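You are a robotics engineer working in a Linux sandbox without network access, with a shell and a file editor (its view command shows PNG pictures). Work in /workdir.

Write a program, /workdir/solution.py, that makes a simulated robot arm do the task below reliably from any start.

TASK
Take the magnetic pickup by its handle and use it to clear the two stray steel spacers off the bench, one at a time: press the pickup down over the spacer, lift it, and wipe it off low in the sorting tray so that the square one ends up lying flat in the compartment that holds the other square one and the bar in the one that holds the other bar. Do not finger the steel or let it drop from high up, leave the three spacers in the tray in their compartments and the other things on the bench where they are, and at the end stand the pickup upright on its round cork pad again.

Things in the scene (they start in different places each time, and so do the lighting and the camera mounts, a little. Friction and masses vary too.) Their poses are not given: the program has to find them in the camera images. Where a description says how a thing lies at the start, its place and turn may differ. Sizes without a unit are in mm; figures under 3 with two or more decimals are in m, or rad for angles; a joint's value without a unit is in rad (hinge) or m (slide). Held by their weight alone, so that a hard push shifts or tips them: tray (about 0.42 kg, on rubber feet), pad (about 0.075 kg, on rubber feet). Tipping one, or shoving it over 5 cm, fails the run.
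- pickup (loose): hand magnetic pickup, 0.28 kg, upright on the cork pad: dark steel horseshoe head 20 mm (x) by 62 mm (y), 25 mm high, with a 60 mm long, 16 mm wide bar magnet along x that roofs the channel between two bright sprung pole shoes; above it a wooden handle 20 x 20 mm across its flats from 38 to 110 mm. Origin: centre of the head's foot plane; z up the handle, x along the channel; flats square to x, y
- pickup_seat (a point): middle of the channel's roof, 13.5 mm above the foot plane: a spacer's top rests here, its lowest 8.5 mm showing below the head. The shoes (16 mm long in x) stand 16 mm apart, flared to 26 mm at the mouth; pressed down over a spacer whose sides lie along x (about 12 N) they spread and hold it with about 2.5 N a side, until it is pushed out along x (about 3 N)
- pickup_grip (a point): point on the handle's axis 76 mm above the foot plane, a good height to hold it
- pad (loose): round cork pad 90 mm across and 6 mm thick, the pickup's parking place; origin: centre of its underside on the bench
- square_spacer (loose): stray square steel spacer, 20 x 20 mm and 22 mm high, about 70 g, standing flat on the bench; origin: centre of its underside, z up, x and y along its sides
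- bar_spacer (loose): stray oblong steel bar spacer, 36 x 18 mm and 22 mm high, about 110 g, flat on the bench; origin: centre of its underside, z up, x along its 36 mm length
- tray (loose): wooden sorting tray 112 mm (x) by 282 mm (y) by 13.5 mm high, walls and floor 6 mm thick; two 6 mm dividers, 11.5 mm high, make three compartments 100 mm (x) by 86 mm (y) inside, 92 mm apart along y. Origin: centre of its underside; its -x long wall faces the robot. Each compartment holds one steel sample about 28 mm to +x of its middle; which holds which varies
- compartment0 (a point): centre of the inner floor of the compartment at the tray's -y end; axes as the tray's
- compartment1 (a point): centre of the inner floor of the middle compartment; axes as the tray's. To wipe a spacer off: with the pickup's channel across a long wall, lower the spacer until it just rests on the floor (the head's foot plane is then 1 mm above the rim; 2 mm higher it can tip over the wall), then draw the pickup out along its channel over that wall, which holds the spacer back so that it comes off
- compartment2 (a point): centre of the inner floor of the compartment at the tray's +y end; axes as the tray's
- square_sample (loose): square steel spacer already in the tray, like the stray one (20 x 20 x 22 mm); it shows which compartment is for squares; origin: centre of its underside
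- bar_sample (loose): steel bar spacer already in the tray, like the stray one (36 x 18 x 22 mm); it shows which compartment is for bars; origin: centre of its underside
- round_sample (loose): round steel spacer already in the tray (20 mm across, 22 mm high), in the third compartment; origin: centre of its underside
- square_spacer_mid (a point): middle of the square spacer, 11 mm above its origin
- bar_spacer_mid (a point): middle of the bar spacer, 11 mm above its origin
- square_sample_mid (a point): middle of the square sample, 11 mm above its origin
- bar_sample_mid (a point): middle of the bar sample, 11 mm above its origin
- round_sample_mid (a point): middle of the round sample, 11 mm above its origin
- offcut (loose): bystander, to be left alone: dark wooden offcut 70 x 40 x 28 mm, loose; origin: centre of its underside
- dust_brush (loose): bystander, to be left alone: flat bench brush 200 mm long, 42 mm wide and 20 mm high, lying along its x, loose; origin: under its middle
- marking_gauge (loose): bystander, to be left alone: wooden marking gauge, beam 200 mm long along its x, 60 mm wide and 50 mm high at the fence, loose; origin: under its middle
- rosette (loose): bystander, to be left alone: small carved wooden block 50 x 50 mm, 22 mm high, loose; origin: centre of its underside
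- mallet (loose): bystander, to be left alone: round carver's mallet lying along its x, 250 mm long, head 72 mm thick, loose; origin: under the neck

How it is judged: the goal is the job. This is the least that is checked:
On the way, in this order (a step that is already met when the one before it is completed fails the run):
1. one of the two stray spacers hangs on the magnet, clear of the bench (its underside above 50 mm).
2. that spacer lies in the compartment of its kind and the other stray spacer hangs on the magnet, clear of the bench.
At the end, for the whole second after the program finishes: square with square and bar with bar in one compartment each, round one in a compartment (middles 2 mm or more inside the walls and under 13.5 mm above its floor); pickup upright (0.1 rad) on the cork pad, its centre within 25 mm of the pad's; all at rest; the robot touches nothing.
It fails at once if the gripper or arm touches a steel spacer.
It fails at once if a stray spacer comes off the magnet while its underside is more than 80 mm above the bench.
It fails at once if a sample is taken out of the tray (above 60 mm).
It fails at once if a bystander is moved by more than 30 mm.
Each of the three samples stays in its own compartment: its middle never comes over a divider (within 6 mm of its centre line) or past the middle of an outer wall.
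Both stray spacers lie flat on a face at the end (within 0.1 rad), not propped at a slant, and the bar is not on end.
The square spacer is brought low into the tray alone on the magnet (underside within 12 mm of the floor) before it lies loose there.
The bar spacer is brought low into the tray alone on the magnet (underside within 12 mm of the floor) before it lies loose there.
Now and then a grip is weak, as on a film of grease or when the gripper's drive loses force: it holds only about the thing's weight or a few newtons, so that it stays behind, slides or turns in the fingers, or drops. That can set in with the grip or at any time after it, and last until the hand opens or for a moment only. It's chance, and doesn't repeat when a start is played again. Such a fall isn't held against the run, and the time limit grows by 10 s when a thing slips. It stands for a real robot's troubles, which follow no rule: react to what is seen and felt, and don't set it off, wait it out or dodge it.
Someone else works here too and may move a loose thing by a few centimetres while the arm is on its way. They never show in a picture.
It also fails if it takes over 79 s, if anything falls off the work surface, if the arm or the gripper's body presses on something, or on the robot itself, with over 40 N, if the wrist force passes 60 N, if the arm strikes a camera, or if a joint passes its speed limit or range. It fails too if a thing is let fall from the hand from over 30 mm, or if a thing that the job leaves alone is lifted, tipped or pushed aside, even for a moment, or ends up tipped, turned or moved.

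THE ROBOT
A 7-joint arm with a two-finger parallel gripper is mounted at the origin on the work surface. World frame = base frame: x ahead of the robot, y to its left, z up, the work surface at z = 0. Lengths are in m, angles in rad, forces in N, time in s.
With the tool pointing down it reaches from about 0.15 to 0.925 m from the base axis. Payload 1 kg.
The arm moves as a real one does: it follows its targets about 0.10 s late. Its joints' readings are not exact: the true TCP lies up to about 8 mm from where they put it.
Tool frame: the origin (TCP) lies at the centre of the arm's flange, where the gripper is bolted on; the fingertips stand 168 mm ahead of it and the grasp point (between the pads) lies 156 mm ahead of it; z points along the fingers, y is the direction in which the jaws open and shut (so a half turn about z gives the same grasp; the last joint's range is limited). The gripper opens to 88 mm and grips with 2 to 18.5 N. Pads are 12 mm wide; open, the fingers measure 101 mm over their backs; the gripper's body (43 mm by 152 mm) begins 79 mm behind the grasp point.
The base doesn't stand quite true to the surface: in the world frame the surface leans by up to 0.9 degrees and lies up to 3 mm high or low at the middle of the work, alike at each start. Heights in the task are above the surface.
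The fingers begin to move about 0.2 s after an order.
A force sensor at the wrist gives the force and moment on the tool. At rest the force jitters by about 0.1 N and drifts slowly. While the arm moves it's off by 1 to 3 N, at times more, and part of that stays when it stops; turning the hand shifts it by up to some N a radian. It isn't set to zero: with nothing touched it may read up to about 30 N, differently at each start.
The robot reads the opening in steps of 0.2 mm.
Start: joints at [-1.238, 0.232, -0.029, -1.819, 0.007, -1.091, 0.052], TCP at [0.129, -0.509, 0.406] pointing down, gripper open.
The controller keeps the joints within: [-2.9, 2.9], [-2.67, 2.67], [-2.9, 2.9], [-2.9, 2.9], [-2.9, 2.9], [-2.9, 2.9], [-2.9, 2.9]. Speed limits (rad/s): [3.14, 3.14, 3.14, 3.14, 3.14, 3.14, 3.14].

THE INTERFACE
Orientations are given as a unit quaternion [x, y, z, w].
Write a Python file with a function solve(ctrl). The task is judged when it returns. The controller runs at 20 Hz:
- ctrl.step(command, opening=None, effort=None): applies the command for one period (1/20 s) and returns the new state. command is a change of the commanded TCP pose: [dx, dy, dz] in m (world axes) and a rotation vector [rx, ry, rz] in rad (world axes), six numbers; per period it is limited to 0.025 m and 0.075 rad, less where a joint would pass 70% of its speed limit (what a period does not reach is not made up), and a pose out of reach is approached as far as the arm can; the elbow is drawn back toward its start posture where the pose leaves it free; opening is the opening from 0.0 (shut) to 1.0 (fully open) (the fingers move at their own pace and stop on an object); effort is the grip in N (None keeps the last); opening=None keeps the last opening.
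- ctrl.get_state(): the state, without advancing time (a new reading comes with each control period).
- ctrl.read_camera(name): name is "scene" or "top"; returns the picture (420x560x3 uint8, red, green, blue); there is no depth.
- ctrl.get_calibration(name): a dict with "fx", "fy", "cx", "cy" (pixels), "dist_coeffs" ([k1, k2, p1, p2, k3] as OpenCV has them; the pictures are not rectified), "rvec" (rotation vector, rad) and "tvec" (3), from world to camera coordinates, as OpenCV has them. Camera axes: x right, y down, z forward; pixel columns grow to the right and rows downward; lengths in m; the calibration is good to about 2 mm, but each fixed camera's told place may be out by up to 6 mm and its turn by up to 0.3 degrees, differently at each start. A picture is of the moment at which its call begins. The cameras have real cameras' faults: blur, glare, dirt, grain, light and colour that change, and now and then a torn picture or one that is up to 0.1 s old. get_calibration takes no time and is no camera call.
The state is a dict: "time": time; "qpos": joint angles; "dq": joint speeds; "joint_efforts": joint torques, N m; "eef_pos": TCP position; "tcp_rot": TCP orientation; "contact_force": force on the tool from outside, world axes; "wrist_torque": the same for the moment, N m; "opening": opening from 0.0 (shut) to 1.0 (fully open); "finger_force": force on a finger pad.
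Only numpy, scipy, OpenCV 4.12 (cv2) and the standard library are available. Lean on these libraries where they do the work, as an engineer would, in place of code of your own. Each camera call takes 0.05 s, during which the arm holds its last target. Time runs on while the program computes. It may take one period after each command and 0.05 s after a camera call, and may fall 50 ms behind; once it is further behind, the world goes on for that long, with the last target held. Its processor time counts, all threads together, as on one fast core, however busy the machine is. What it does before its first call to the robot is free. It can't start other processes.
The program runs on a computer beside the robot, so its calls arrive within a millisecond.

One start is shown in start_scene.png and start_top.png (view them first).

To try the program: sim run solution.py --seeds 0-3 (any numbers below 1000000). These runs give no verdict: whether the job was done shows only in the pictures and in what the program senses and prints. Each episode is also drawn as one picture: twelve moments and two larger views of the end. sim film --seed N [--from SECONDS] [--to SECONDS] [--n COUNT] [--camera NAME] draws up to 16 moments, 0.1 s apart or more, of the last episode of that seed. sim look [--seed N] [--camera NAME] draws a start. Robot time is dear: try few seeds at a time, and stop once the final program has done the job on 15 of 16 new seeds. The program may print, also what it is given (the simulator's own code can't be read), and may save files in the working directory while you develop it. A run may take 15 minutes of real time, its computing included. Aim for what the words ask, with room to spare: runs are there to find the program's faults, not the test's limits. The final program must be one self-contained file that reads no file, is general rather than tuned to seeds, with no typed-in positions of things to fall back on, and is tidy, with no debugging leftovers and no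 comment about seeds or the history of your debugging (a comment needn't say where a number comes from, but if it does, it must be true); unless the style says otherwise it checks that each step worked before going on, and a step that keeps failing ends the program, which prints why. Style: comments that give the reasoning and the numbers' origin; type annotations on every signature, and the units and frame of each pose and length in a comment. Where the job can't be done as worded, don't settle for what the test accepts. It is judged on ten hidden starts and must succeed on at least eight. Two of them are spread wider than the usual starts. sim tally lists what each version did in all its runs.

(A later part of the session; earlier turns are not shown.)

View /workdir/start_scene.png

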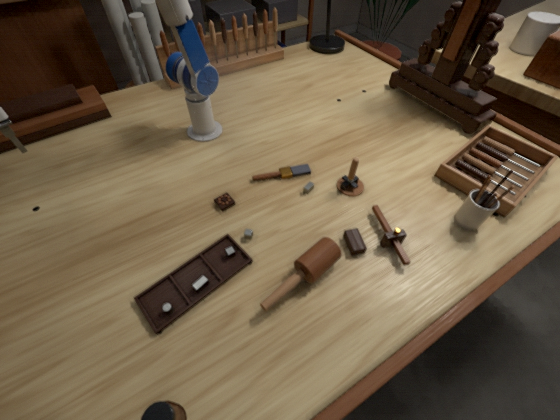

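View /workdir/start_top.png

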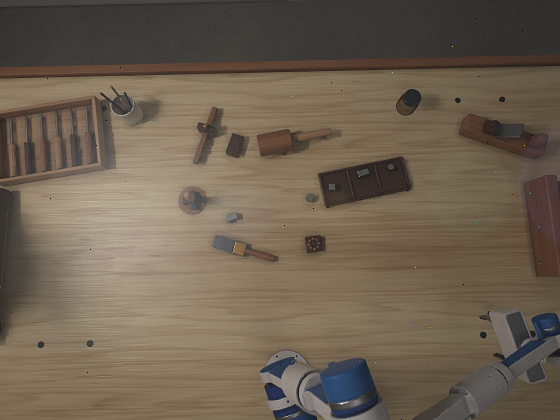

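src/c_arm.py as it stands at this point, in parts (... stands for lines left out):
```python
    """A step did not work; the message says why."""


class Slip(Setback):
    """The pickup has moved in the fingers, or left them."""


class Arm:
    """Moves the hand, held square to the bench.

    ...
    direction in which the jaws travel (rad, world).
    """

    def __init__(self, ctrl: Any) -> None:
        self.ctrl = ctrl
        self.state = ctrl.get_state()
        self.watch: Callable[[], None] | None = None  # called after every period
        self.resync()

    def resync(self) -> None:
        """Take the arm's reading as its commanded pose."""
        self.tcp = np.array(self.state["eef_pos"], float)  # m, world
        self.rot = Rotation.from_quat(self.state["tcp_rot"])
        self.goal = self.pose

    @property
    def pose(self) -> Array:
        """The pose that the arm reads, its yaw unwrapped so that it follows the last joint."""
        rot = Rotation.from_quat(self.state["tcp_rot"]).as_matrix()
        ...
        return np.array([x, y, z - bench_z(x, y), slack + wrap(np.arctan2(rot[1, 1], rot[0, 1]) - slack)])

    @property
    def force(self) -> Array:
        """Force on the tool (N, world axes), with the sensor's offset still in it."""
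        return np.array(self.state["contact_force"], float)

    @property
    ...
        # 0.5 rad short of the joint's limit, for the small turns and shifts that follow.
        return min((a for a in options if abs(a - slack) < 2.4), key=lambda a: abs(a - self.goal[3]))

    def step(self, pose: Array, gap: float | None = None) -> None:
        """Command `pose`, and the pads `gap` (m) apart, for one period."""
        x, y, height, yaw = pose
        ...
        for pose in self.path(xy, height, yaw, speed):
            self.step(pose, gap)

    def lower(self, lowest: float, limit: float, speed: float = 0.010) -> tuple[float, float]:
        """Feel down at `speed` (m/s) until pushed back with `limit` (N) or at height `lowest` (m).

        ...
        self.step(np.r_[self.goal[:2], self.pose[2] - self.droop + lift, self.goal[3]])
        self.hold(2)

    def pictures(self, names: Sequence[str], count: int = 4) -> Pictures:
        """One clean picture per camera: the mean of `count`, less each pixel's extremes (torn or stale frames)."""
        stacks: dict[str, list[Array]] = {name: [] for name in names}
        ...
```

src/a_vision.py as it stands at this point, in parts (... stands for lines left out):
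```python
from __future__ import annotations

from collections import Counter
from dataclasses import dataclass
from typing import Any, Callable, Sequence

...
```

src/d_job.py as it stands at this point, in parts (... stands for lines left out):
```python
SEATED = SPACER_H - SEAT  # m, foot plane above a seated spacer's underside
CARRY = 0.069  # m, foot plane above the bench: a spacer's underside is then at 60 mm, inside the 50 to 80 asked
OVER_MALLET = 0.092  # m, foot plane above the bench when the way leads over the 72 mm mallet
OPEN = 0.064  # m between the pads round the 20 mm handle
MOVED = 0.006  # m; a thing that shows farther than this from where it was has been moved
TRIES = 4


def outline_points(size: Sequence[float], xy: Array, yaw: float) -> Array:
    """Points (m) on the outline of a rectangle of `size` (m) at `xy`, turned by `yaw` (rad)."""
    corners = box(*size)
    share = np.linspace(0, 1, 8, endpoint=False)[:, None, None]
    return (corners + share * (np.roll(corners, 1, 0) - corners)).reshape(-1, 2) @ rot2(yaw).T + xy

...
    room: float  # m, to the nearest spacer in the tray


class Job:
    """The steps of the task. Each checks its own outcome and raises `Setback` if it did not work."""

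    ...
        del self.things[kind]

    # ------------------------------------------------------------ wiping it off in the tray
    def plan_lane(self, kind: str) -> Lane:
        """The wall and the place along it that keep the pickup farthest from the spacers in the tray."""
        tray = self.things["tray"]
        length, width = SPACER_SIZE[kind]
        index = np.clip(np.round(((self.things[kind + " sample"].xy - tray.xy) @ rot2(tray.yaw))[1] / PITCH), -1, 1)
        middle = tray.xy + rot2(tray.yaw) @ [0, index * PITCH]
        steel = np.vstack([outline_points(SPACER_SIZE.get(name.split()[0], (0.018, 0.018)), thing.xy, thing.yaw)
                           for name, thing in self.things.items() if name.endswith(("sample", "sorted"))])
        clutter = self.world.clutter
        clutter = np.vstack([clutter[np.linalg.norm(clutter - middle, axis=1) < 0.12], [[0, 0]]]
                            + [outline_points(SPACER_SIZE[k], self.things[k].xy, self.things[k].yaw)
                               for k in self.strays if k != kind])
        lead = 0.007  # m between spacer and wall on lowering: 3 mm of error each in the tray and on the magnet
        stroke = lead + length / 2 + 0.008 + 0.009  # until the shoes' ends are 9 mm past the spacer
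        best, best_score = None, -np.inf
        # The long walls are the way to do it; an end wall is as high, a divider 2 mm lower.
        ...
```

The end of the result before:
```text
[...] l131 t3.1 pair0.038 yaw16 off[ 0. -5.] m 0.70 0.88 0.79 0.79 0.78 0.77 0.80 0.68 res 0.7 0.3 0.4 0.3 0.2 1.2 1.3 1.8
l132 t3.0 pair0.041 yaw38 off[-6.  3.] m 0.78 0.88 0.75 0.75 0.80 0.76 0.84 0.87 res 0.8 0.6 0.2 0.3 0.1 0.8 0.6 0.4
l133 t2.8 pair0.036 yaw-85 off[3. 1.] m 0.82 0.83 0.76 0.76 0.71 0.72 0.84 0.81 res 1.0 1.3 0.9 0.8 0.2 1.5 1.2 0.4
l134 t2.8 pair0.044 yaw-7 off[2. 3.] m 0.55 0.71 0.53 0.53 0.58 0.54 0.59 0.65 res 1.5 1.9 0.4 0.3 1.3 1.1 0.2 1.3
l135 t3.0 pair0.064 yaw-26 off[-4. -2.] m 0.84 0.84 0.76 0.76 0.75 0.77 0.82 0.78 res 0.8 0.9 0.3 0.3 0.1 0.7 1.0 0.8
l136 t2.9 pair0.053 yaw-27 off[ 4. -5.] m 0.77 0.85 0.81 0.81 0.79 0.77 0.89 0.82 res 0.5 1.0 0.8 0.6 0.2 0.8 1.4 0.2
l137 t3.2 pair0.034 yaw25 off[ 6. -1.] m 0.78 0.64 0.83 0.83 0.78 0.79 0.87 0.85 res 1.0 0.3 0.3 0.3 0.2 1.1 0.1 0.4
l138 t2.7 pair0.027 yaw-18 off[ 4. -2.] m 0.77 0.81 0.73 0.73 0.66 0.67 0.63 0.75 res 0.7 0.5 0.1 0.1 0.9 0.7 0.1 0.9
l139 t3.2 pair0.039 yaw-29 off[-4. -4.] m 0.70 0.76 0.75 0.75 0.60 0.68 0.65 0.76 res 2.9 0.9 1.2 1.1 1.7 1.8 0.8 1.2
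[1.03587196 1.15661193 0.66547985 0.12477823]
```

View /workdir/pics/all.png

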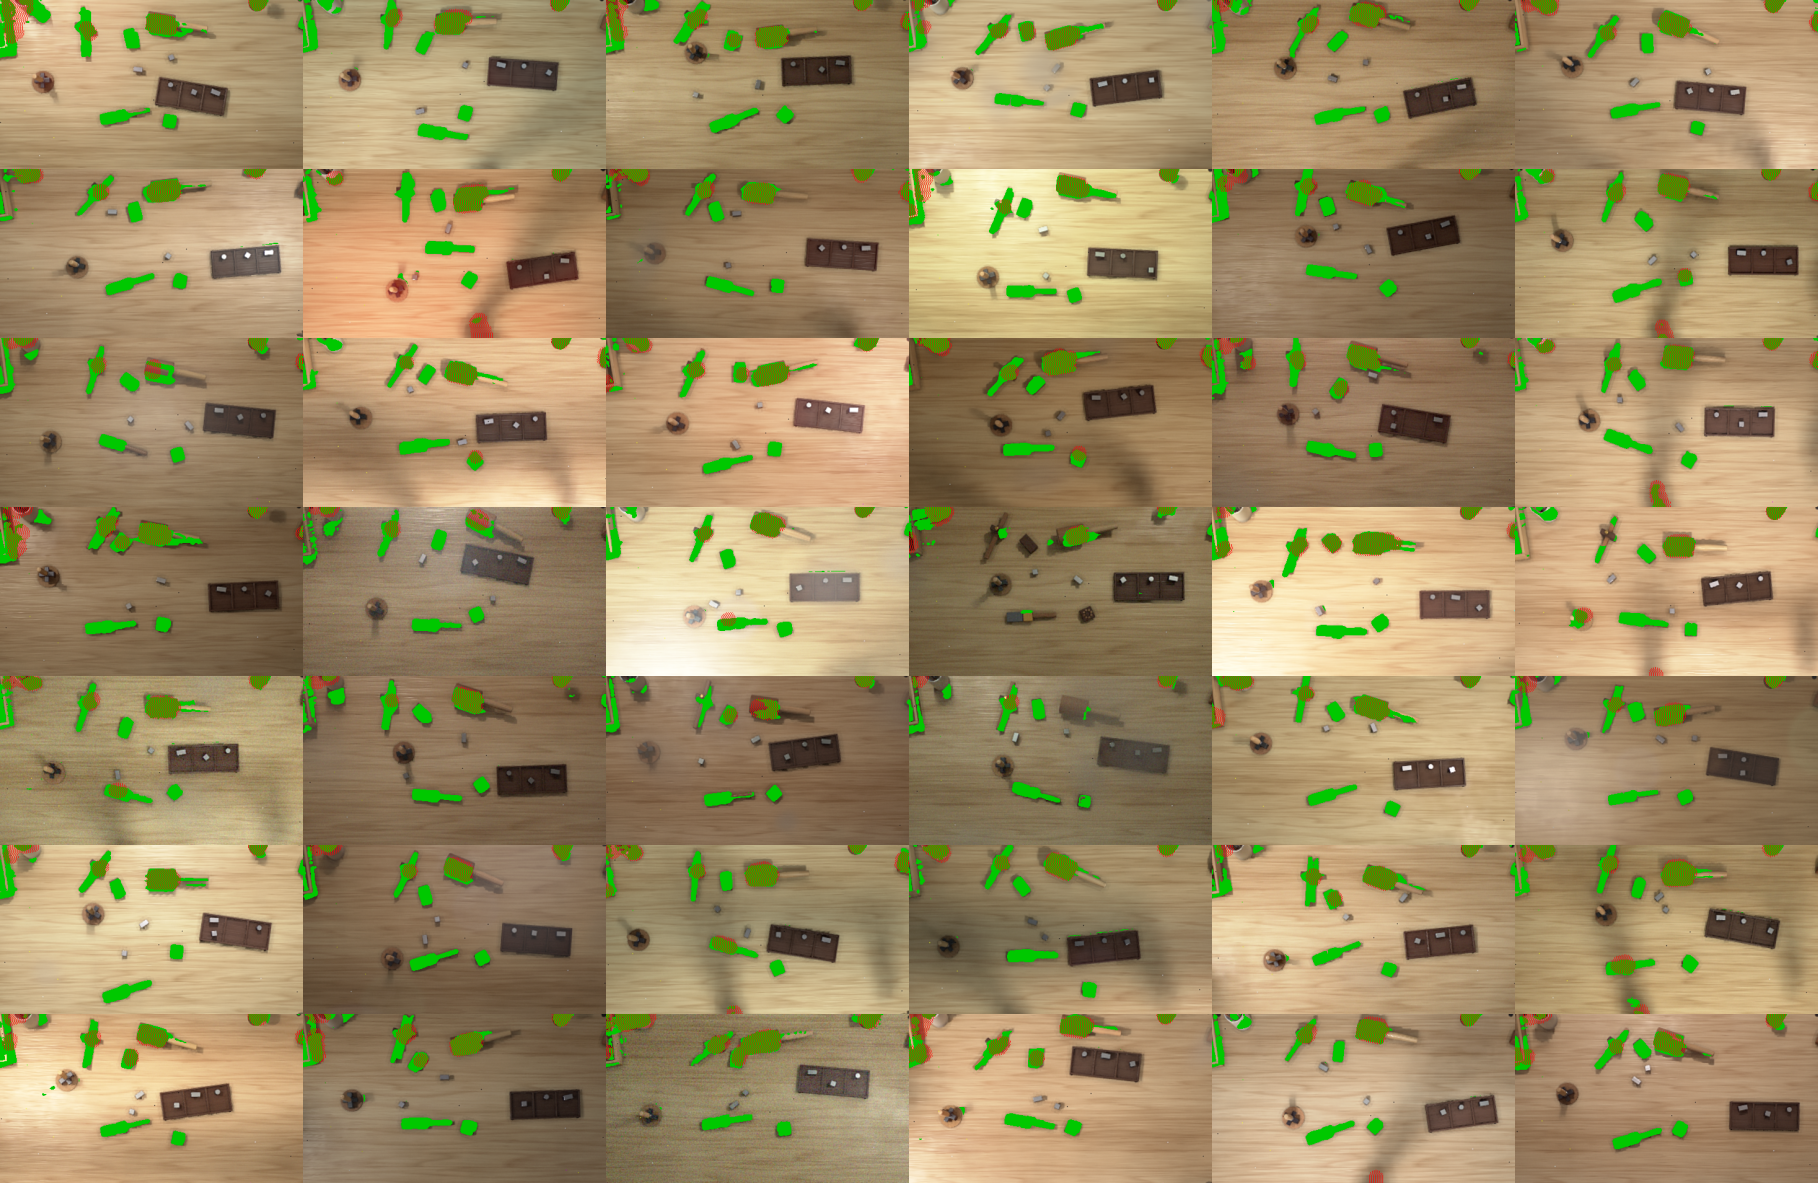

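```bash
cd /workdir; python3 - <<'E'
s=open('src/b_world.py').read()
a=s.index("        # The mallet's head is as red");b=s.index("        self.orient_pickup(pictures, pickup.xy")
s=s[:a]+'''        # The mallet's head is as red as the cork, but has no dark grey cross in its middle.
        score = sum(pad_score(t) for t in tints) + np.clip(cv2.dilate(cross, np.ones((5, 5))), -0.6, 0.6)
        score = cv2.GaussianBlur(score, (0, 0), 1.5) * (within(old.xy, 0.09) if old else self.open_bench(0.04))
        trials = []
        for pad_xy, _ in peaks(score, 4, 0.05):
            trials += [self.measure_pickup(pictures, xy, PAD_H, np.radians([0, 45]), pad_xy)
                       for xy in (pad_xy, peaks(cross * within(pad_xy, 0.045), 1, 0)[0][0])]
            pickup, pad = max(trials, key=lambda pair: pair[0].merit)
            if pickup.merit > 0.6:  # no bystander fitted as well as that in trial pictures
                break
'''+s[b:]
open('src/b_world.py','w').write(s)

s=open('src/c_arm.py').read()
a=s.index("    def __init__(self, ctrl");b=s.index("    @property\n    def pose")
s=s[:a]+'''    def __init__(self, ctrl: Any) -> None:
        self.ctrl = ctrl
        self.state = ctrl.get_state()
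        self.tcp = np.array(self.state["eef_pos"], float)  # m, world: the controller's target
        self.rot = Rotation.from_quat(self.state["tcp_rot"])
        self.goals = deque([self.pose] * 3, 3)  # the last poses asked for, newest last
        self.trim = np.zeros(3)  # m, bench frame: added to the goal to make up for sag and load
        self.watch: Callable[[], None] | None = None  # called after every period

    @property
    def goal(self) -> Array:
        return self.goals[-1]

'''+s[b:]
a=s.index("    def step(self");b=s.index("    def path(")
s=s[:a]+'''    def step(self, pose: Array, gap: float | None = None, firm: bool = True) -> None:
        """Command `pose`, and the pads `gap` (m) apart, for one period.

        The joints are soft: 13 N from below moved the hand 6 mm sideways. So at low speed the
        target is trimmed until the reading follows the goal; its height only if `firm`.
        """
        x, y, height = pose[:3] + self.trim
        jaws = np.r_[heading(pose[3]), 0]
        jaws -= NORMAL * (jaws @ NORMAL)
        jaws /= np.linalg.norm(jaws)
        rot = Rotation.from_matrix(np.c_[np.cross(jaws, -NORMAL), jaws, -NORMAL])
        tcp = np.array([x, y, height + bench_z(x, y)]) + TIP * NORMAL
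        self.state = self.ctrl.step(np.r_[tcp - self.tcp, (rot * self.rot.inv()).as_rotvec()],
                                    opening=None if gap is None else gap / STROKE, effort=GRIP)
        self.tcp, self.rot = tcp, rot
        self.goals.append(np.array(pose, float))
        oldest, older, newest = self.goals
        if np.linalg.norm((newest - oldest)[:3]) < 2 * PERIOD * 0.04:
            error = (0.8 * oldest + 0.2 * older - self.pose)[:3]  # the reading runs 1.8 periods late
            self.trim = np.clip(self.trim + 0.3 * error * [1, 1, firm], -0.010, 0.010)
        else:
            self.trim *= 0.85
        if self.watch:
            self.watch()

    def hold(self, periods: int, gap: float | None = None, firm: bool = True) -> Array:
        """Stay put for `periods`; returns the mean wrench (as `wrench`) of the last three."""
        wrenches = []
        for _ in range(periods):
            self.step(self.goal, gap, firm)
            wrenches.append(self.wrench)
        return np.mean(wrenches[-3:], 0)

'''+s[b:]
s=s.replace('''    def force(self) -> Array:
        """Force on the tool (N, world axes), with the sensor's offset still in it."""
        return np.array(self.state["contact_force"], float)''','''    def wrench(self) -> Array:
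        """Force (N) and moment about the flange (N m) on the tool, world axes, with the sensor's offset."""
        return np.r_[self.state["contact_force"], self.state["wrist_torque"]]''')
a=s.index("    def lower(");b=s.index("    def pictures(")
s=s[:a]+'''    def lower(self, lowest: float, limit: float, zero: Array, speed: float = 0.010) -> Array | None:
        """Feel down at `speed` (m/s) until pushed back with `limit` (N) more than the wrench `zero`.

        Returns the wrench of the contact, or None if height `lowest` (m) is reached without it.
        """
        while self.pose[2] > lowest and self.goal[2] > lowest - 0.015:
            push = self.wrench[2] - zero[2]
            if push > limit:
                load = self.hold(3, firm=False) - zero
                if load[2] > 0.7 * limit:  # not just the sensor's noise while moving
                    return load
            # The arm is up to 15 N/mm stiff and 0.1 s late, so it slows as the push builds up.
            self.step(self.goal - [0, 0, speed * PERIOD * np.clip(1.3 - push / limit, 0.5, 1), 0], firm=False)
        return None

    def ease(self, lift: float) -> None:
        """After `lower`, stop pushing: go gently to `lift` (m) above the height reached."""
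        start, end = self.goal, np.r_[self.goal[:2], self.pose[2] + lift, self.goal[3]]
        for share in (0.25, 0.5, 0.75, 1.0, 1.0):
            self.step(start + share * (end - start), firm=False)

    def close(self) -> None:
        """Close on the 20 mm handle, slowly over the last millimetres so that it is not knocked."""
        for gap in np.arange(0.030, 0.014, -0.002):
            self.hold(1, gap)
        self.hold(6, 0.0)

'''+s[b:]
s=s.replace('''class Slip(Setback):
    """The pickup has moved in the fingers, or left them."""


''','''class Slip(Setback):
    """The grip is weak, or the pickup has moved in the fingers or left them."""


''')
open('src/c_arm.py','w').write(s)
s=open('src/a_vision.py').read()
s=s.replace("import Counter","import Counter, deque")
open('src/a_vision.py','w').write(s)

s=open('src/d_job.py').read()
head=s[:s.index("class Job:")]
lane=s[s.index("    def plan_lane"):s.index("    def wipe(")]
lane=lane.replace('''SPACER_SIZE.get(name.split()[0], (0.018, 0.018)), thing.xy, thing.yaw)
                           for name, thing in self.things.items() if name.endswith(("sample", "sorted"))])''','''SPACER_SIZE.get(k, (0.018, 0.018)), thing.xy, thing.yaw)
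                           for k, thing in self.world.in_tray()])''')
a=lane.index("        clutter = self.world");b=lane.index("        lead =")
lane=lane[:a]+"        clutter = self.obstacles(middle, 0.12, kind)\n"+lane[b:]
lane=lane.replace("0.008 + 0.009  # until the shoes' ends are 9 mm past the spacer","0.008 + 0.006  # until the shoes' ends are 6 mm past the spacer")
open('src/d_job.py','w').write(head+'''@dataclass
class Seat:
    """How the pickup sits in the fingers."""

    offset: Array  # m, bench axes: its foot, from under the fingertips
    tilt: float = 0.0  # rad, about the direction of the jaws' travel
    slide: float = 0.0  # m that it hangs lower than it was taken


def held_body(shape: list[Prism], pose: Array, seat: Seat, drop: float = 0.0) -> Body:
    """`shape` with its origin `drop` (m) below the foot of the pickup that the hand at `pose` holds."""
    rot = Rotation.from_euler("xz", [seat.tilt, pose[3]]).as_matrix()
    return shape, rot, np.r_[pose[:2] + seat.offset, pose[2] - HANG - seat.slide] - drop * rot[:, 2]


class Job:
    """The steps of the task. Each checks its own outcome and raises `Setback` if it did not work."""

    def __init__(self, ctrl: Any) -> None:
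        self.arm = Arm(ctrl)
        self.arm.watch = self.check_grip
        self.world = World({name: Camera(ctrl.get_calibration(name), blur) for name, blur in BLUR.items()})
        self.things = self.world.things
        self.backdrop: Array | None = None  # the scene camera's picture of the bench without the arm
        self.todo = ["square", "bar"]  # not yet in the tray, the one being worked on first
        self.seat: Seat | None = None  # None while the hand is empty
        self.loaded = False  # the first of `todo` is on the magnet
        self.slipped = False  # the grip has to be renewed before going on
        self.parked = False

    def say(self, text: str) -> None:
        print(f"{self.arm.state['time']:5.1f} s  {text}")

    # ------------------------------------------------------------ looking
    def survey(self) -> None:
        """Find everything while the arm is still out of the way."""
        world, pictures = self.world, self.arm.pictures(list(BLUR), 6)
        self.things.clear()
        world.find_tray(pictures)
        world.find_pickup_on_pad(pictures)
        self.things.update(world.find_strays(pictures, self.todo, world.open_bench(0)))
        unclear = [name for name in ("tray", "pickup", *self.todo) if name not in self.things or self.things[name].merit < 0.4]
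        if unclear:
            raise Setback("cannot make out: " + ", ".join(unclear))
        world.adjust()
        world.map_clutter(pictures)
        self.todo.sort(key=lambda kind: -self.press_yaw(kind)[1])  # the one with more room first
        self.backdrop = pictures["scene"]
        for k, t in self.things.items():
            self.say(f"DBG {k} {t.xy.round(4)} {np.degrees(t.yaw):.0f} merit {t.merit:.2f}")

    def robot_bodies(self, pose: Array) -> list[Body]:
        """What the robot at `pose`, with what it holds, puts before the cameras."""
        return arm_bodies(pose, self.arm.gap) + (self.load_bodies(PICKUP, pose, self.seat) if self.seat else [])

    def load_bodies(self, shape: list[Prism], pose: Array, seat: Seat) -> list[Body]:
        """`shape` (the pickup or its head) at `seat` in the hand at `pose`, and the spacer if one is on it."""
        spacer = [held_body(STEEL[self.todo[0]], pose, seat, SEATED)] if self.loaded else []
        return [held_body(shape, pose, seat)] + spacer

    def sight_hand(self) -> Pictures:
        """Settle and take a scene picture. Correct the cameras by where the hand shows in it, and see
        how the pickup sits. Returns the picture."""
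        self.arm.hold(3)
        pictures, pose, world = self.arm.pictures(["scene"]), self.arm.pose, self.world
        hand, (links, *placing), *load = self.robot_bodies(pose)
        hidden = [(links[:1], *placing)] + [(HEAD if shape is PICKUP else shape, *rest) for shape, *rest in load]
        patches = world.patches(pictures, [hand], 6.0, hidden=hidden, backdrop=self.backdrop, fine=4)
        result = fit(list(patches.values()), lambda _: [hand] + load[:1], rounds=9)
        mark = world.sighted(patches, result, pose[:2], pose[2] + 0.08, pose[3])
        self.say(f"DBG hand shift {result.shifts.round(2)} merit {mark.merit:.2f} {pose.round(3)}")
        if mark.merit > 0.4:
            mark.xy = pose[:2]
            world.marks.append(mark)
            world.adjust()
        if self.seat:
            self.sight_pickup(pictures, pose)
        return pictures

    def sight_pickup(self, pictures: Pictures, pose: Array) -> None:
        """Measure `seat` for the hand at `pose`; raises `Slip` if it is not much as it was taken."""
        world, camera, fingers = self.world, self.world.cameras["scene"], arm_bodies(pose, self.arm.gap)[:1]
        across = heading(pose[3] + np.pi / 2)

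        def measure(seat: Seat) -> tuple[Thing, Seat]:
            def build(p: Array) -> list[Body]:
                return self.load_bodies(PICKUP, pose, replace(seat, tilt=p[0])) + fingers

            patches = world.patches(pictures, self.load_bodies(HEAD, pose, seat), 5.0, backdrop=self.backdrop)
            result = fit(list(patches.values()), build, [seat.tilt], [0.05], rounds=8)
            foot = held_body(HEAD, pose, seat)[2]
            head = world.sighted(patches, result, foot[:2], foot[2], pose[3])
            return head, Seat(head.xy - pose[:2], float(result.params[0]), seat.slide)

        def strayed(head: Thing, seat: Seat) -> bool:
            return head.merit < 0.5 or np.linalg.norm(seat.offset) > 0.008 or abs(seat.tilt) > 0.14

        head, seat = measure(Seat(np.zeros(2)))
        self.say(f"DBG seat {(seat.offset @ rot2(pose[3]) * 1e3).round(1)} tilt {np.degrees(seat.tilt):.1f} merit {head.merit:.2f}")
        if not strayed(head, seat):
            self.seat = seat
            return
        # Try all the ways in which it can slide along the pads and swing between them.
        lever = HANG + 0.012  # m, from the foot to the middle of the pads
        seats = [Seat(across * (lever + slide) * np.sin(tilt), tilt, (lever + slide) * np.cos(tilt) - lever)
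                 for slide in np.arange(-0.024, 0.07, 0.008) for tilt in np.arange(-0.45, 0.46, 0.15)]
        everywhere = [held_body(HEAD, pose, seat) for seat in seats]
        patch = Patch(camera, pictures["scene"], everywhere, 3.0, hidden=fingers, backdrop=self.backdrop, fine=2)
        guess = min(seats, key=lambda s: fit([patch], lambda _: self.load_bodies(PICKUP, pose, s), rounds=1).cost)
        head, seat = measure(guess)
        if not strayed(head, seat) and abs(seat.slide) < 0.004:
            self.seat = seat
            return
        self.seat = replace(seat, offset=across * (seat.offset @ across))
        raise Slip(f"the pickup has slid {1e3 * seat.slide:.0f} mm and swung {np.degrees(seat.tilt):.0f} degrees")

    def check_grip(self) -> None:
        """Raises `Slip` as soon as the fingers lose the handle or their force."""
        if self.seat and not self.slipped and (self.arm.gap < 0.015 or self.arm.state["finger_force"] < 0.6 * GRIP):
            raise Slip(f"the pads are {1e3 * self.arm.gap:.0f} mm apart with {self.arm.state['finger_force']:.0f} N")

    def behind(self, xy: Array, distance: float) -> Array:
        """The place `distance` (m) behind `xy` (m, bench frame) as the scene camera sees it."""
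        away = xy - self.world.cameras["scene"].eye[:2]
        return xy + distance * away / np.linalg.norm(away)

    def look_from_aside(self, xy: Array, radius: float, then: Array) -> Pictures:
        """Pictures from both cameras with the robot clear of all within `radius` of `xy`, taken from
        the place that adds least to the way to `then` (m, bench frame)."""
        here = self.arm.goal
        places = [here[:2]] + [xy + (radius + d) * heading(a) for d in (0.09, 0.13, 0.18, 0.25)
                               for a in np.arange(12) * np.pi / 6]
        places = [p for p in places if 0.3 < np.linalg.norm(p) < 0.72 and p[0] > 0.2 and abs(p[1]) < 0.5]
        places.sort(key=lambda p: 1.2 * np.linalg.norm(p - here[:2]) + np.linalg.norm(p - then))
        rim = np.c_[np.vstack([disc(2 * radius, 12), disc(radius, 4)]) + xy, np.full(16, 0.02)]

        def clear(place: Array) -> bool:
            bodies = self.robot_bodies(np.r_[place, HANG + CARRY if self.seat else OVER_HANDLE, here[3]])
            return not any(covers(camera, bodies, rim) for camera in self.world.cameras.values())

        self.travel(next((p for p in places if clear(p)), places[-1]), here[3])
        self.arm.hold(3)
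        return self.arm.pictures(list(BLUR))

    def obstacles(self, xy: Array, radius: float, but: str | None = None) -> Array:
        """Points (m, bench frame) of the bystanders within `radius` (m) of `xy`, and of the strays except `but`."""
        clutter = self.world.clutter
        near = np.linalg.norm(clutter - xy, axis=1) < radius
        near[-3:] = True
        return np.vstack([clutter[near]] + [outline_points(size, self.things[kind].xy, self.things[kind].yaw)
                                            for kind, size in SPACER_SIZE.items() if kind in self.things and kind != but])

    # ------------------------------------------------------------ moving about
    def travel(self, xy: Array, yaw: float, gap: float | None = None) -> None:
        """Rise clear of everything and go over `xy` (m, bench frame), the jaws along `yaw` (rad) and `gap` (m) apart."""
        arm, height = self.arm, OVER_HANDLE
        if self.seat:
            tall = cdist(np.linspace(arm.goal[:2], xy, 30), self.world.tall).min() < 0.033  # the pickup's radius
            height = HANG + self.seat.slide + (OVER_MALLET if tall else CARRY)
        if arm.goal[2] < height - 0.001:
            arm.move(height=height, speed=0.2)
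        arm.move(xy, height, arm.yaw_for(xy, yaw), gap=gap)

    def lift(self) -> None:
        """Lift the pickup straight up and see that it has come along, before it is moved over anything."""
        self.arm.move(height=HANG + CARRY, speed=0.15)
        self.sight_hand()

    def touch_down(self, foot: float, early: float) -> float | None:
        """Lower the pickup until it rests, its foot expected at height `foot` or up to `early` above (m).

        Returns how much higher than that (m) it came to rest, or None if it met nothing.
        """
        arm, expected = self.arm, HANG + foot
        arm.move(height=expected + early + 0.003, speed=0.12)
        if arm.lower(expected - 0.005, 2.0, arm.hold(5)) is None:
            return None
        above = arm.pose[2] - expected
        arm.ease(0.0)
        return above

    # ------------------------------------------------------------ taking the pickup
    def grip(self) -> None:
        """Close on the handle."""
        self.arm.close()
        if not 0.018 < self.arm.gap < 0.022:
            gap = self.arm.gap
            self.arm.hold(8, OPEN)
            raise Setback(f"the jaws closed to {gap * 1e3:.0f} mm, not on the handle's flats")
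        self.seat, self.slipped = Seat(np.zeros(2)), False
        self.things.pop("pickup", None)

    def pad_under(self, xy: Array) -> Array | None:
        """The pad's place if `xy` is on it (m, bench frame)."""
        pad = self.things["pad"].xy
        return pad if np.linalg.norm(xy - pad) < 0.04 else None

    def foot_height(self, xy: Array) -> float:
        """Height (m) of the foot of the pickup when it stands at `xy` (m, bench frame), on its spacer if loaded."""
        ground = PAD_H if self.pad_under(xy) is not None else FLOOR if self.world.outside_tray(xy) < 0 else 0.0
        return ground + SEATED * self.loaded

    def refind_pickup(self, near: Array) -> None:
        """Look for the standing pickup round `near` (m, bench frame) with both cameras."""
        world, pictures = self.world, self.look_from_aside(near, 0.09, near)
        if self.pad_under(near) is not None and not self.loaded:
            world.find_pickup_on_pad(pictures)
            if self.things["pickup"].merit > 0.5:
                return
        cross = sum(cross_score(t) for t in world.tints(pictures, 0.025)) * within(near, 0.09)
        trials = [world.measure_pickup(pictures, xy, self.foot_height(xy), np.radians([0, 45]), self.pad_under(xy))[0]
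                  for xy, _ in peaks(cross, 3, 0.03)]
        xy = max(trials, key=lambda thing: thing.merit).xy
        world.orient_pickup(pictures, xy, self.foot_height(xy), self.pad_under(xy))
        self.say(f"DBG refind {xy} {self.things['pickup'].merit:.2f}")
        if self.things["pickup"].merit < 0.45:
            raise Setback("the pickup is not to be seen standing upright")

    def take_pickup(self) -> None:
        """Take the standing pickup low on its handle, the jaws along its channel.

        That way round the drag of wiping bears on the pads' faces and cannot swing it.
        """
        arm, pickup = self.arm, self.things["pickup"]
        foot = self.foot_height(pickup.xy)
        self.travel(pickup.xy, pickup.yaw, OPEN)
        pictures = self.sight_hand()
        now = self.world.measure_pickup(pictures, pickup.xy, foot, [pickup.yaw], self.pad_under(pickup.xy),
                                        self.robot_bodies(arm.pose))[0]
        self.say(f"DBG pickup now {(now.xy - pickup.xy).round(4)} merit {now.merit:.2f} dyaw {now.yaw - pickup.yaw:.2f}")
        if differs(now, pickup):
            self.refind_pickup(pickup.xy)
            if differs(self.things["pickup"], pickup):
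                raise Setback("the pickup is not where it was")
            self.travel(pickup.xy, pickup.yaw, OPEN)
        arm.move(self.things["pickup"].xy)
        zero = arm.hold(2)
        for pose in arm.path(None, foot + HANG, None, 0.15):
            arm.step(pose)
            if arm.wrench[2] - zero[2] > 6.0:
                self.refind_pickup(pickup.xy)
                raise Setback("a finger met something on the way down")
        arm.hold(1)
        self.grip()
        self.lift()

    def regrip(self, foot: float) -> None:
        """With the pickup resting, its foot at height `foot` (m): let it stand up by itself and take it anew."""
        arm, across = self.arm, heading(self.arm.goal[3] + np.pi / 2)
        xy = arm.goal[:2] + across * (self.seat.offset @ across)
        self.seat = None
        self.things["pickup"] = Thing(xy, foot + 0.019, arm.goal[3], {}, 1.0)
        arm.hold(9, 0.036)
        arm.move(xy, foot + HANG, speed=0.1)
        self.grip()

    def recover(self) -> None:
        """After a slip: stand the pickup down and take it anew, or find it if it has left the fingers."""
        arm = self.arm
        arm.hold(3)
        if arm.gap > 0.015:
            with suppress(Slip):
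                self.sight_hand()
        ...

    # ------------------------------------------------------------ pressing it over a spacer
    def press_yaw(self, kind: str) -> tuple[float, float]:
        """The channel's direction (rad) for pressing on the stray of `kind`, and the room (m) that leaves."""
        stray, tray = self.things[kind], self.things["tray"]
        points = np.vstack([self.obstacles(stray.xy, 0.06, kind), outline_points((0.112, 0.282), tray.xy, tray.yaw, 60)])
        view = self.behind(stray.xy, 1.0) - stray.xy

        def room(yaw: float) -> float:
            return min(0.012, float(np.sort(clearance(points, stray.xy, yaw))[2]))  # two stray cells don't count

        # With room to spare, lay the channel along the scene camera's view: that camera measures
        # best across its view, and across the channel the mouth leaves only 3 mm.
        options = [stray.yaw, stray.yaw + np.pi / 2] if kind == "square" else [stray.yaw]
        yaw = max(options, key=lambda a: room(a) + 0.003 * abs(heading(a) @ view))
        return yaw, room(yaw)

    def refind_stray(self, kind: str, near: Array, radius: float, then: Array) -> bool:
        """Look with both cameras, on the way to `then`, whether the spacer of `kind` stands on the bench
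        within `radius` of `near` (m, bench frame), and if so note where."""
        found = self.world.find_strays(self.look_from_aside(near, radius, then), [kind], within(near, radius))
        self.say(f"DBG refind {kind} {[(t.xy - near, t.merit) for t in found.values()]}")
        if kind not in found or found[kind].merit < 0.5:
            return False
        self.things.update(found)
        self.world.adjust()
        return True

    def press(self) -> bool:
        """Press down over the spacer under the pickup. Returns whether it felt like seating it."""
        arm, across = self.arm, heading(self.arm.goal[3] + np.pi / 2)
        top, seated = HANG + SPACER_H, HANG + SEATED
        arm.move(height=top + 0.003, speed=0.12)
        for _ in range(3):
            # Into the flared mouth with little force: 8 N on one shoe alone swings the handle in the pads.
            zero = arm.hold(5)
            load = arm.lower(top - 0.004, 3.0, zero)
            if load is None or arm.pose[2] < top - 0.0025:
                break
            # A shoe stands on the spacer's top; the moment about the foot tells which.
            moment = load[3:] + np.cross((TIP + HANG) * NORMAL, load[:3])
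            side = np.sign(moment[:2] @ heading(arm.goal[3]))
            self.say(f"DBG on top {arm.pose[2] - top:.4f} {moment[:2] @ rot2(arm.goal[3]) / load[2]}")
            arm.ease(0.002)
            arm.move(arm.goal[:2] + 0.004 * side * across)
        else:
            return False
        # The shoes snap over at about 12 N; after that a lighter push is enough to seat it.
        load = arm.lower(seated + 0.003, 19.0, zero, 0.012)
        if load is None:
            load = arm.lower(seated - 0.004, 9.0, zero)
        depth = arm.pose[2] - seated
        self.say(f"DBG press {depth:.4f} {load}")
        arm.ease(0.001)
        return load is not None and abs(depth) < 0.002

    def pick(self) -> None:
        """Get the next stray spacer on to the magnet."""
        arm, kind = self.arm, self.todo[0]
        stray, (yaw, room) = self.things[kind], self.press_yaw(kind)
        self.travel(self.behind(stray.xy, 0.02), yaw)
        pictures = self.sight_hand()
        now = self.world.measure_steel(pictures, stray.xy, 0, [kind], self.robot_bodies(arm.pose), stray.yaw)[kind]
        self.say(f"DBG {kind} now {(now.xy - stray.xy).round(4)} merit {now.merit:.2f} dyaw {now.yaw - stray.yaw:.2f} room {room:.3f}")
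        if differs(now, stray):
            if not self.refind_stray(kind, stray.xy, 0.08, stray.xy) or differs(self.things[kind], stray):
                raise Setback(f"the {kind} spacer is not where it was")
            self.travel(stray.xy, yaw)
            stray = self.things[kind]
        arm.move(stray.xy - self.seat.offset)
        self.loaded = self.press()
        self.lift()
        del self.things[kind]
        if self.refind_stray(kind, stray.xy, 0.03, self.things["tray"].xy if self.loaded else stray.xy):
            self.loaded = False
            raise Setback(f"the {kind} spacer stayed on the bench")
        self.loaded = True

    # ------------------------------------------------------------ wiping it off in the tray
'''+lane+'''    def tray_differs(self, pictures: Pictures) -> bool:
        """Whether the tray, or a spacer in it that the robot does not hide, shows elsewhere than it was."""
        world, tray, robot = self.world, self.things["tray"], self.robot_bodies(self.arm.pose)
        pairs = [(world.measure_tray(pictures, tray.xy, tray.yaw, robot + world.tray_contents()), tray)]
        for kind, thing in world.in_tray():
            if not covers(world.cameras["scene"], robot, np.c_[disc(0.04, 6) + thing.xy, np.full(6, thing.height)]):
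                pairs.append((world.measure_steel(pictures, thing.xy, FLOOR, [kind], yaw=thing.yaw)[kind], thing))
        self.say(f"DBG tray now {[(((a.xy - b.xy) * 1e3).round(1), round(a.merit, 2)) for a, b in pairs]}")
        return abs(pairs[0][0].yaw - tray.yaw) > 0.04 or any(differs(*pair, turn=np.inf) for pair in pairs)

    def draw_off(self, lane: Lane) -> bool:
        """Draw the resting pickup out over the wall. Returns whether the wall's drag came and went."""
        arm, along = self.arm, heading(lane.yaw)
        zero, start, drags = arm.hold(2), arm.goal, []
        # Slowly and evenly, so that the trim keeps the roof down on the spacer, which cannot then tip.
        for way in np.arange(0, lane.stroke, 0.018 * PERIOD):
            arm.step(start + np.r_[way * along, 0, 0])
            drags.append(-(arm.wrench - zero)[:2] @ along)
            if drags[-1] > 10.0:
                break
        drags.append(-(arm.hold(4) - zero)[:2] @ along)
        self.say(f"DBG drag {max(drags):.1f} end {drags[-1]:.1f}")
        return max(drags) > 1.5 and drags[-1] < 1.0

    def wipe(self) -> None:
        """Leave the spacer on the magnet in the compartment of its kind."""
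        arm, world, kind = self.arm, self.world, self.todo[0]
        tray, lane = self.things["tray"], self.plan_lane(kind)
        # Hover at the wall that faces the robot: from there the hand hides little of the tray, and
        # the dark head shows against the light bench.
        along = ((lane.start - tray.xy) @ rot2(tray.yaw))[1]
        self.travel(tray.xy + rot2(tray.yaw) @ [-0.060, along], lane.yaw)
        if self.tray_differs(self.sight_hand()):
            world.find_tray(self.look_from_aside(tray.xy, 0.17, tray.xy))
            lane = self.plan_lane(kind)
            self.travel(lane.start, lane.yaw)
            self.sight_hand()
        else:
            lane = self.plan_lane(kind)
        self.say(f"DBG {lane}")
        arm.move(lane.start - self.seat.offset, yaw=arm.yaw_for(lane.start, lane.yaw))
        above = self.touch_down(FLOOR + SEATED, 0.0075)  # early if it comes down on the wall
        self.say(f"DBG floor {above}")
        if above is None or above > 0.004:
            self.lift()
            world.find_tray(self.look_from_aside(tray.xy, 0.17, tray.xy))
            raise Setback(f"the {kind} spacer did not come to rest on the tray's floor")
        if abs(self.seat.tilt) > 0.045:  # a leg, 30 mm out, would use up its 1 mm over the rim
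            self.say("DBG regrip")
            self.regrip(FLOOR + SEATED + above)
        felt = self.draw_off(lane)
        self.loaded = False
        self.lift()
        then = self.things[self.todo[1] if self.todo[1:] else "pad"].xy
        pictures = self.look_from_aside(lane.rest, 0.025, then)
        left = world.measure_steel(pictures, lane.rest, FLOOR, [kind], yaw=lane.yaw)[kind]
        self.say(f"DBG left {(left.xy - lane.rest).round(4)} merit {left.merit:.2f} dyaw {left.yaw - lane.yaw:.3f} felt {felt}")
        if left.merit < (0.35 if felt else 0.5) or np.linalg.norm(left.xy - lane.rest) > 0.012:
            self.loaded = not self.refind_stray(kind, lane.rest, 0.06, tray.xy)
            raise Setback(f"the {kind} spacer did not stay in the tray")
        self.things[kind + " sorted"] = left
        self.todo.pop(0)

    # ------------------------------------------------------------ putting it back
    def park(self) -> None:
        """Stand the pickup in the middle of its pad, let go and see that it stands."""
        arm, world, pad = self.arm, self.world, self.things["pad"]
        self.travel(self.behind(pad.xy, 0.045), arm.goal[3])
        now = world.measure_pad(self.sight_hand(), pad.xy, self.robot_bodies(arm.pose))
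        self.say(f"DBG pad now {(now.xy - pad.xy).round(4)} merit {now.merit:.2f}")
        if np.linalg.norm(now.xy - pad.xy) > MOVED or now.merit < 0.4:
            pictures = self.look_from_aside(pad.xy, 0.11, pad.xy)
            score = sum(pad_score(t) for t in world.tints(pictures, PAD_H)) * within(pad.xy, 0.08)
            trials = [world.measure_pad(pictures, xy) for xy in (pad.xy, peaks(score, 1, 0)[0][0])]
            self.things["pad"] = pad = max(trials, key=lambda thing: thing.merit)
            self.travel(pad.xy, arm.goal[3])
            self.sight_hand()
        arm.move(pad.xy - self.seat.offset)
        above = self.touch_down(PAD_H, 0.003)
        self.say(f"DBG pad {above}")
        if above is None:
            self.lift()
            raise Setback("the pickup did not come to rest on the pad")
        self.seat = None
        arm.hold(8, OPEN)
        arm.move(height=OVER_HANDLE, speed=0.2)
        arm.hold(2)
        pickup, pad = world.measure_pickup(arm.pictures(["scene"]), pad.xy, PAD_H, [arm.goal[3]], pad.xy,
                                           self.robot_bodies(arm.pose))
        self.things["pickup"] = pickup
        self.say(f"DBG parked {(pickup.xy - pad.xy).round(4)} merit {pickup.merit:.2f}")
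        if pickup.merit < 0.45 or np.linalg.norm(pickup.xy - pad.xy) > 0.015:
            self.refind_pickup(pad.xy)
            if np.linalg.norm(self.things["pickup"].xy - self.things["pad"].xy) > 0.015:
                raise Setback("the pickup is not in the middle of its pad")
        self.parked = True

    def next_step(self) -> Callable[[], None]:
        if self.backdrop is None:
            return self.survey
        if self.slipped:
            return self.recover
        if self.seat is None:
            return self.take_pickup
        return self.wipe if self.loaded else self.pick if self.todo else self.park

    def run(self) -> None:
        """Do the steps in turn, each again if it fails, until the job is done or one keeps failing."""
        failures: Counter[str] = Counter()
        while not self.parked:
            step = self.next_step()
            try:
                step()
                self.say(f"{step.__name__}: done")
            except Setback as setback:
                self.slipped |= isinstance(setback, Slip)
                failures[step.__name__] += 1
                self.say(f"{step.__name__}: {setback}")
                if failures[step.__name__] >= TRIES or self.slipped:
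                    self.say(f"giving up: {step.__name__} failed {TRIES} times")
                    return


def solve(ctrl: Any) -> None:
    """Sort the two stray spacers into the tray with the magnetic pickup, and put it back."""
    Job(ctrl).run()
''')
s=open('src/d_job.py').read()
s=s.replace("OPEN = 0.064","OVER_HANDLE = 0.140  # m, fingertips above the bench; the handle's top is at 125 mm at the most\nOPEN = 0.064")
s=s.replace('''def outline_points(size: Sequence[float], xy: Array, yaw: float) -> Array:
    """Points (m) on the outline''','''def differs(now: Thing, before: Thing, turn: float = 0.25) -> bool:
    """Whether a new sighting fails to confirm an old one; it may be turned by `turn` (rad)."""
    return (now.merit < 0.4 or np.linalg.norm(now.xy - before.xy) > MOVED
            or abs(wrap(now.yaw - before.yaw, np.pi / 2)) > turn)


def outline_points(size: Sequence[float], xy: Array, yaw: float, count: int = 8) -> Array:
    """`count` points (m) a side on the outline''').replace("np.linspace(0, 1, 8,","np.linspace(0, 1, count,")
open('src/d_job.py','w').write(s)
s=open('src/a_vision.py').read()
s=s.replace("from dataclasses import dataclass","from contextlib import suppress\nfrom dataclasses import dataclass, replace")
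open('src/a_vision.py','w').write(s)
s=open('src/b_world.py').read()
s=s.replace("        things = list(self.things.values())\n        prior","        things = [thing for thing in self.things.values() if thing.sights]\n        prior")
open('src/b_world.py','w').write(s)
E
sh build.sh; python3 t2.py | grep -E "l119|l134|^\[";  sim run dev.py --seeds 1
```

```text
['bar', 'bar sample', 'pad', 'pickup', 'round sample', 'square', 'square sample', 'tray']
l119 t4.3 pair0.052 yaw31 off[ 1. -5.] m 0.75 0.87 0.69 0.69 0.81 0.82 0.84 0.82 res 0.6 0.6 0.4 0.3 0.4 0.4 0.7 0.2
l134 t4.5 pair0.044 yaw-7 off[2. 3.] m 0.55 0.71 0.53 0.53 0.58 0.54 0.59 0.65 res 1.5 1.9 0.4 0.3 1.3 1.1 0.2 1.3
[1.11840238 1.28991592 0.68562252 0.1301478 ]
seed 1: ran (51.65 s, 2.95 s of it while the program computed)
  peaks (forces smoothed over 0.04 s; joint_speed as a share of its limit): {'wrist_N': 12.22, 'joint_speed': 0.5}
  printed:
    tag 30484
      0.6 s  DBG tray [ 0.5525 -0.2687] -4 merit 0.85
      0.6 s  DBG bar sample [ 0.5843 -0.1783] 78 merit 0.88
      0.6 s  DBG square sample [ 0.5545 -0.3691] 58 merit 0.90
      0.6 s  DBG round sample [ 0.58   -0.2692] -0 merit 0.80
      0.6 s  DBG pickup [0.5277 0.4275] 3 merit 0.81
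      0.6 s  DBG pad [0.5278 0.4323] 0 merit 0.81
      0.6 s  DBG square [ 0.585  -0.0353] 65 merit 0.79
      0.6 s  DBG bar [0.3992 0.1467] 104 merit 0.75
      0.6 s  survey: done
      6.3 s  DBG hand shift [[-0.03 -0.63]] merit 0.77 [ 0.528  0.427  0.14  -3.084]
      6.3 s  DBG pickup now [-0.0004  0.0005] merit 0.78 dyaw 0.03
      9.3 s  DBG hand shift [[0.18 0.2 ]] merit 0.78 [ 0.53   0.425  0.116 -3.084]
      9.3 s  DBG seat [ 0.3 -1.1] tilt 1.7 merit 0.75
      9.3 s  take_pickup: done
     11.5 s  DBG hand shift [[ 2.38 -0.14]] merit 0.86 [ 0.569 -0.026  0.115 -3.57 ]
     11.5 s  DBG seat [1.2 2.9] tilt 0.3 merit 0.85
     11.5 s  DBG square now [-0.0002  0.    ] merit 0.86 dyaw -0.01 room 0.012
     14.6 s  DBG press -0.0001 [-3.43371457  1.80105101 12.77163049  0.33242036  0.72176835 -0.0140566 ]
     15.8 s  DBG hand shift [[ 0.16 -0.11]] merit 0.87 [ 0.586 -0.04   0.116 -3.571]
     15.8 s  DBG seat [-0.2  1.8] tilt 0.9 merit 0.82
     17.1 s  DBG refind square []
     17.1 s  pick: done
     18.5 s  DBG hand shift [[1.48 1.79]] merit 0.75 [ 0.486 -0.342  0.115 -3.214]
     18.5 s  DBG seat [2.9 2. ] tilt -0.5 merit 0.84
     18.5 s  DBG tray now [(array([-0.4,  0.3]), 0.82), (array([0. , 0.1]), 0.93), (array([0.3, 0. ]), 0.94), (array([0.1, 0.1]), 0.93)]
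     18.5 s  DBG Lane(start=array([ 0.50815112, -0.34568746]), yaw=np.float64(3.068696050101096), stroke=0.031, rest=array([ 0.50116971, -0.34517764]), room=0.011257551170853372)
     21.4 s  DBG floor 0.0002461310450313295
     23.4 s  DBG drag 7.7 end 5.0
     24.4 s  DBG hand shift [[ 0.02 -0.14]] merit 0.75 [ 0.481 -0.341  0.116 -3.214]
     24.4 s  DBG seat [2.  1.8] tilt -0.6 merit 0.85
     26.0 s  DBG left [-0.0008 -0.0004] merit 0.66 dyaw -0.017 felt False
     26.0 s  wipe: done
     28.4 s  DBG hand shift [[-0.64 -1.28]] merit 0.92 [ 0.379  0.153  0.116 -1.333]
     28.4 s  DBG seat [0.2 0.6] tilt 0.2 merit 0.87
     28.4 s  DBG bar now [-0.0016  0.0017] merit 0.77 dyaw 0.14 room 0.012
     31.6 s  DBG press -0.0005 [-1.74010849  1.05325428 13.51461852  0.19670411  0.27944383 -0.01468498]
     32.8 s  DBG hand shift [[0.18 0.08]] merit 0.93 [ 0.399  0.14   0.116 -1.333]
     32.8 s  DBG seat [-0.4  0.3] tilt 0.8 merit 0.86
     34.3 s  DBG refind bar []
     34.3 s  pick: done
     36.2 s  DBG hand shift [[0.45 0.72]] merit 0.88 [ 0.498 -0.18   0.115 -0.072]
     36.2 s  DBG seat [-1.9  1.5] tilt 2.1 merit 0.87
     36.2 s  DBG tray now [(array([-0.6,  0.1]), 0.8), (array([-0.1,  0. ]), 0.93), (array([ 0.1, -0.1]), 0.94), (array([0.3, 0.2]), 0.92), (array([0.1, 0.2]), 0.58)]
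     36.2 s  DBG Lane(start=array([ 0.52969146, -0.18345195]), yaw=np.float64(3.068696050101096), stroke=0.039, rest=array([ 0.52271005, -0.18294213]), room=0.010649224743448215)
     39.1 s  DBG floor 0.00017130722136608767
     41.6 s  DBG drag 5.0 end 2.7
     42.5 s  DBG hand shift [[0.08 0.25]] merit 0.88 [ 0.493 -0.182  0.116 -0.073]
     42.5 s  DBG seat [-2.7  0.9] tilt 0.5 merit 0.87
     44.0 s  DBG left [-0.0014 -0.0005] merit 0.78 dyaw -0.017 felt False
     44.0 s  wipe: done
     46.1 s  DBG hand shift [[-1.17 -0.21]] merit 0.78 [ 0.503  0.464  0.116 -0.074]
     46.1 s  DBG seat [-1.   1.5] tilt -1.3 merit 0.85
     46.1 s  DBG pad now [0.0013 0.0016] merit 0.82
     48.9 s  DBG pad 8.072486853021726e-05
     50.3 s  DBG parked [-0.     -0.0007] merit 0.78
     50.3 s  park: done
seed 1 drawn, picture: /workdir/pics/film_9_1.png
1 run
```

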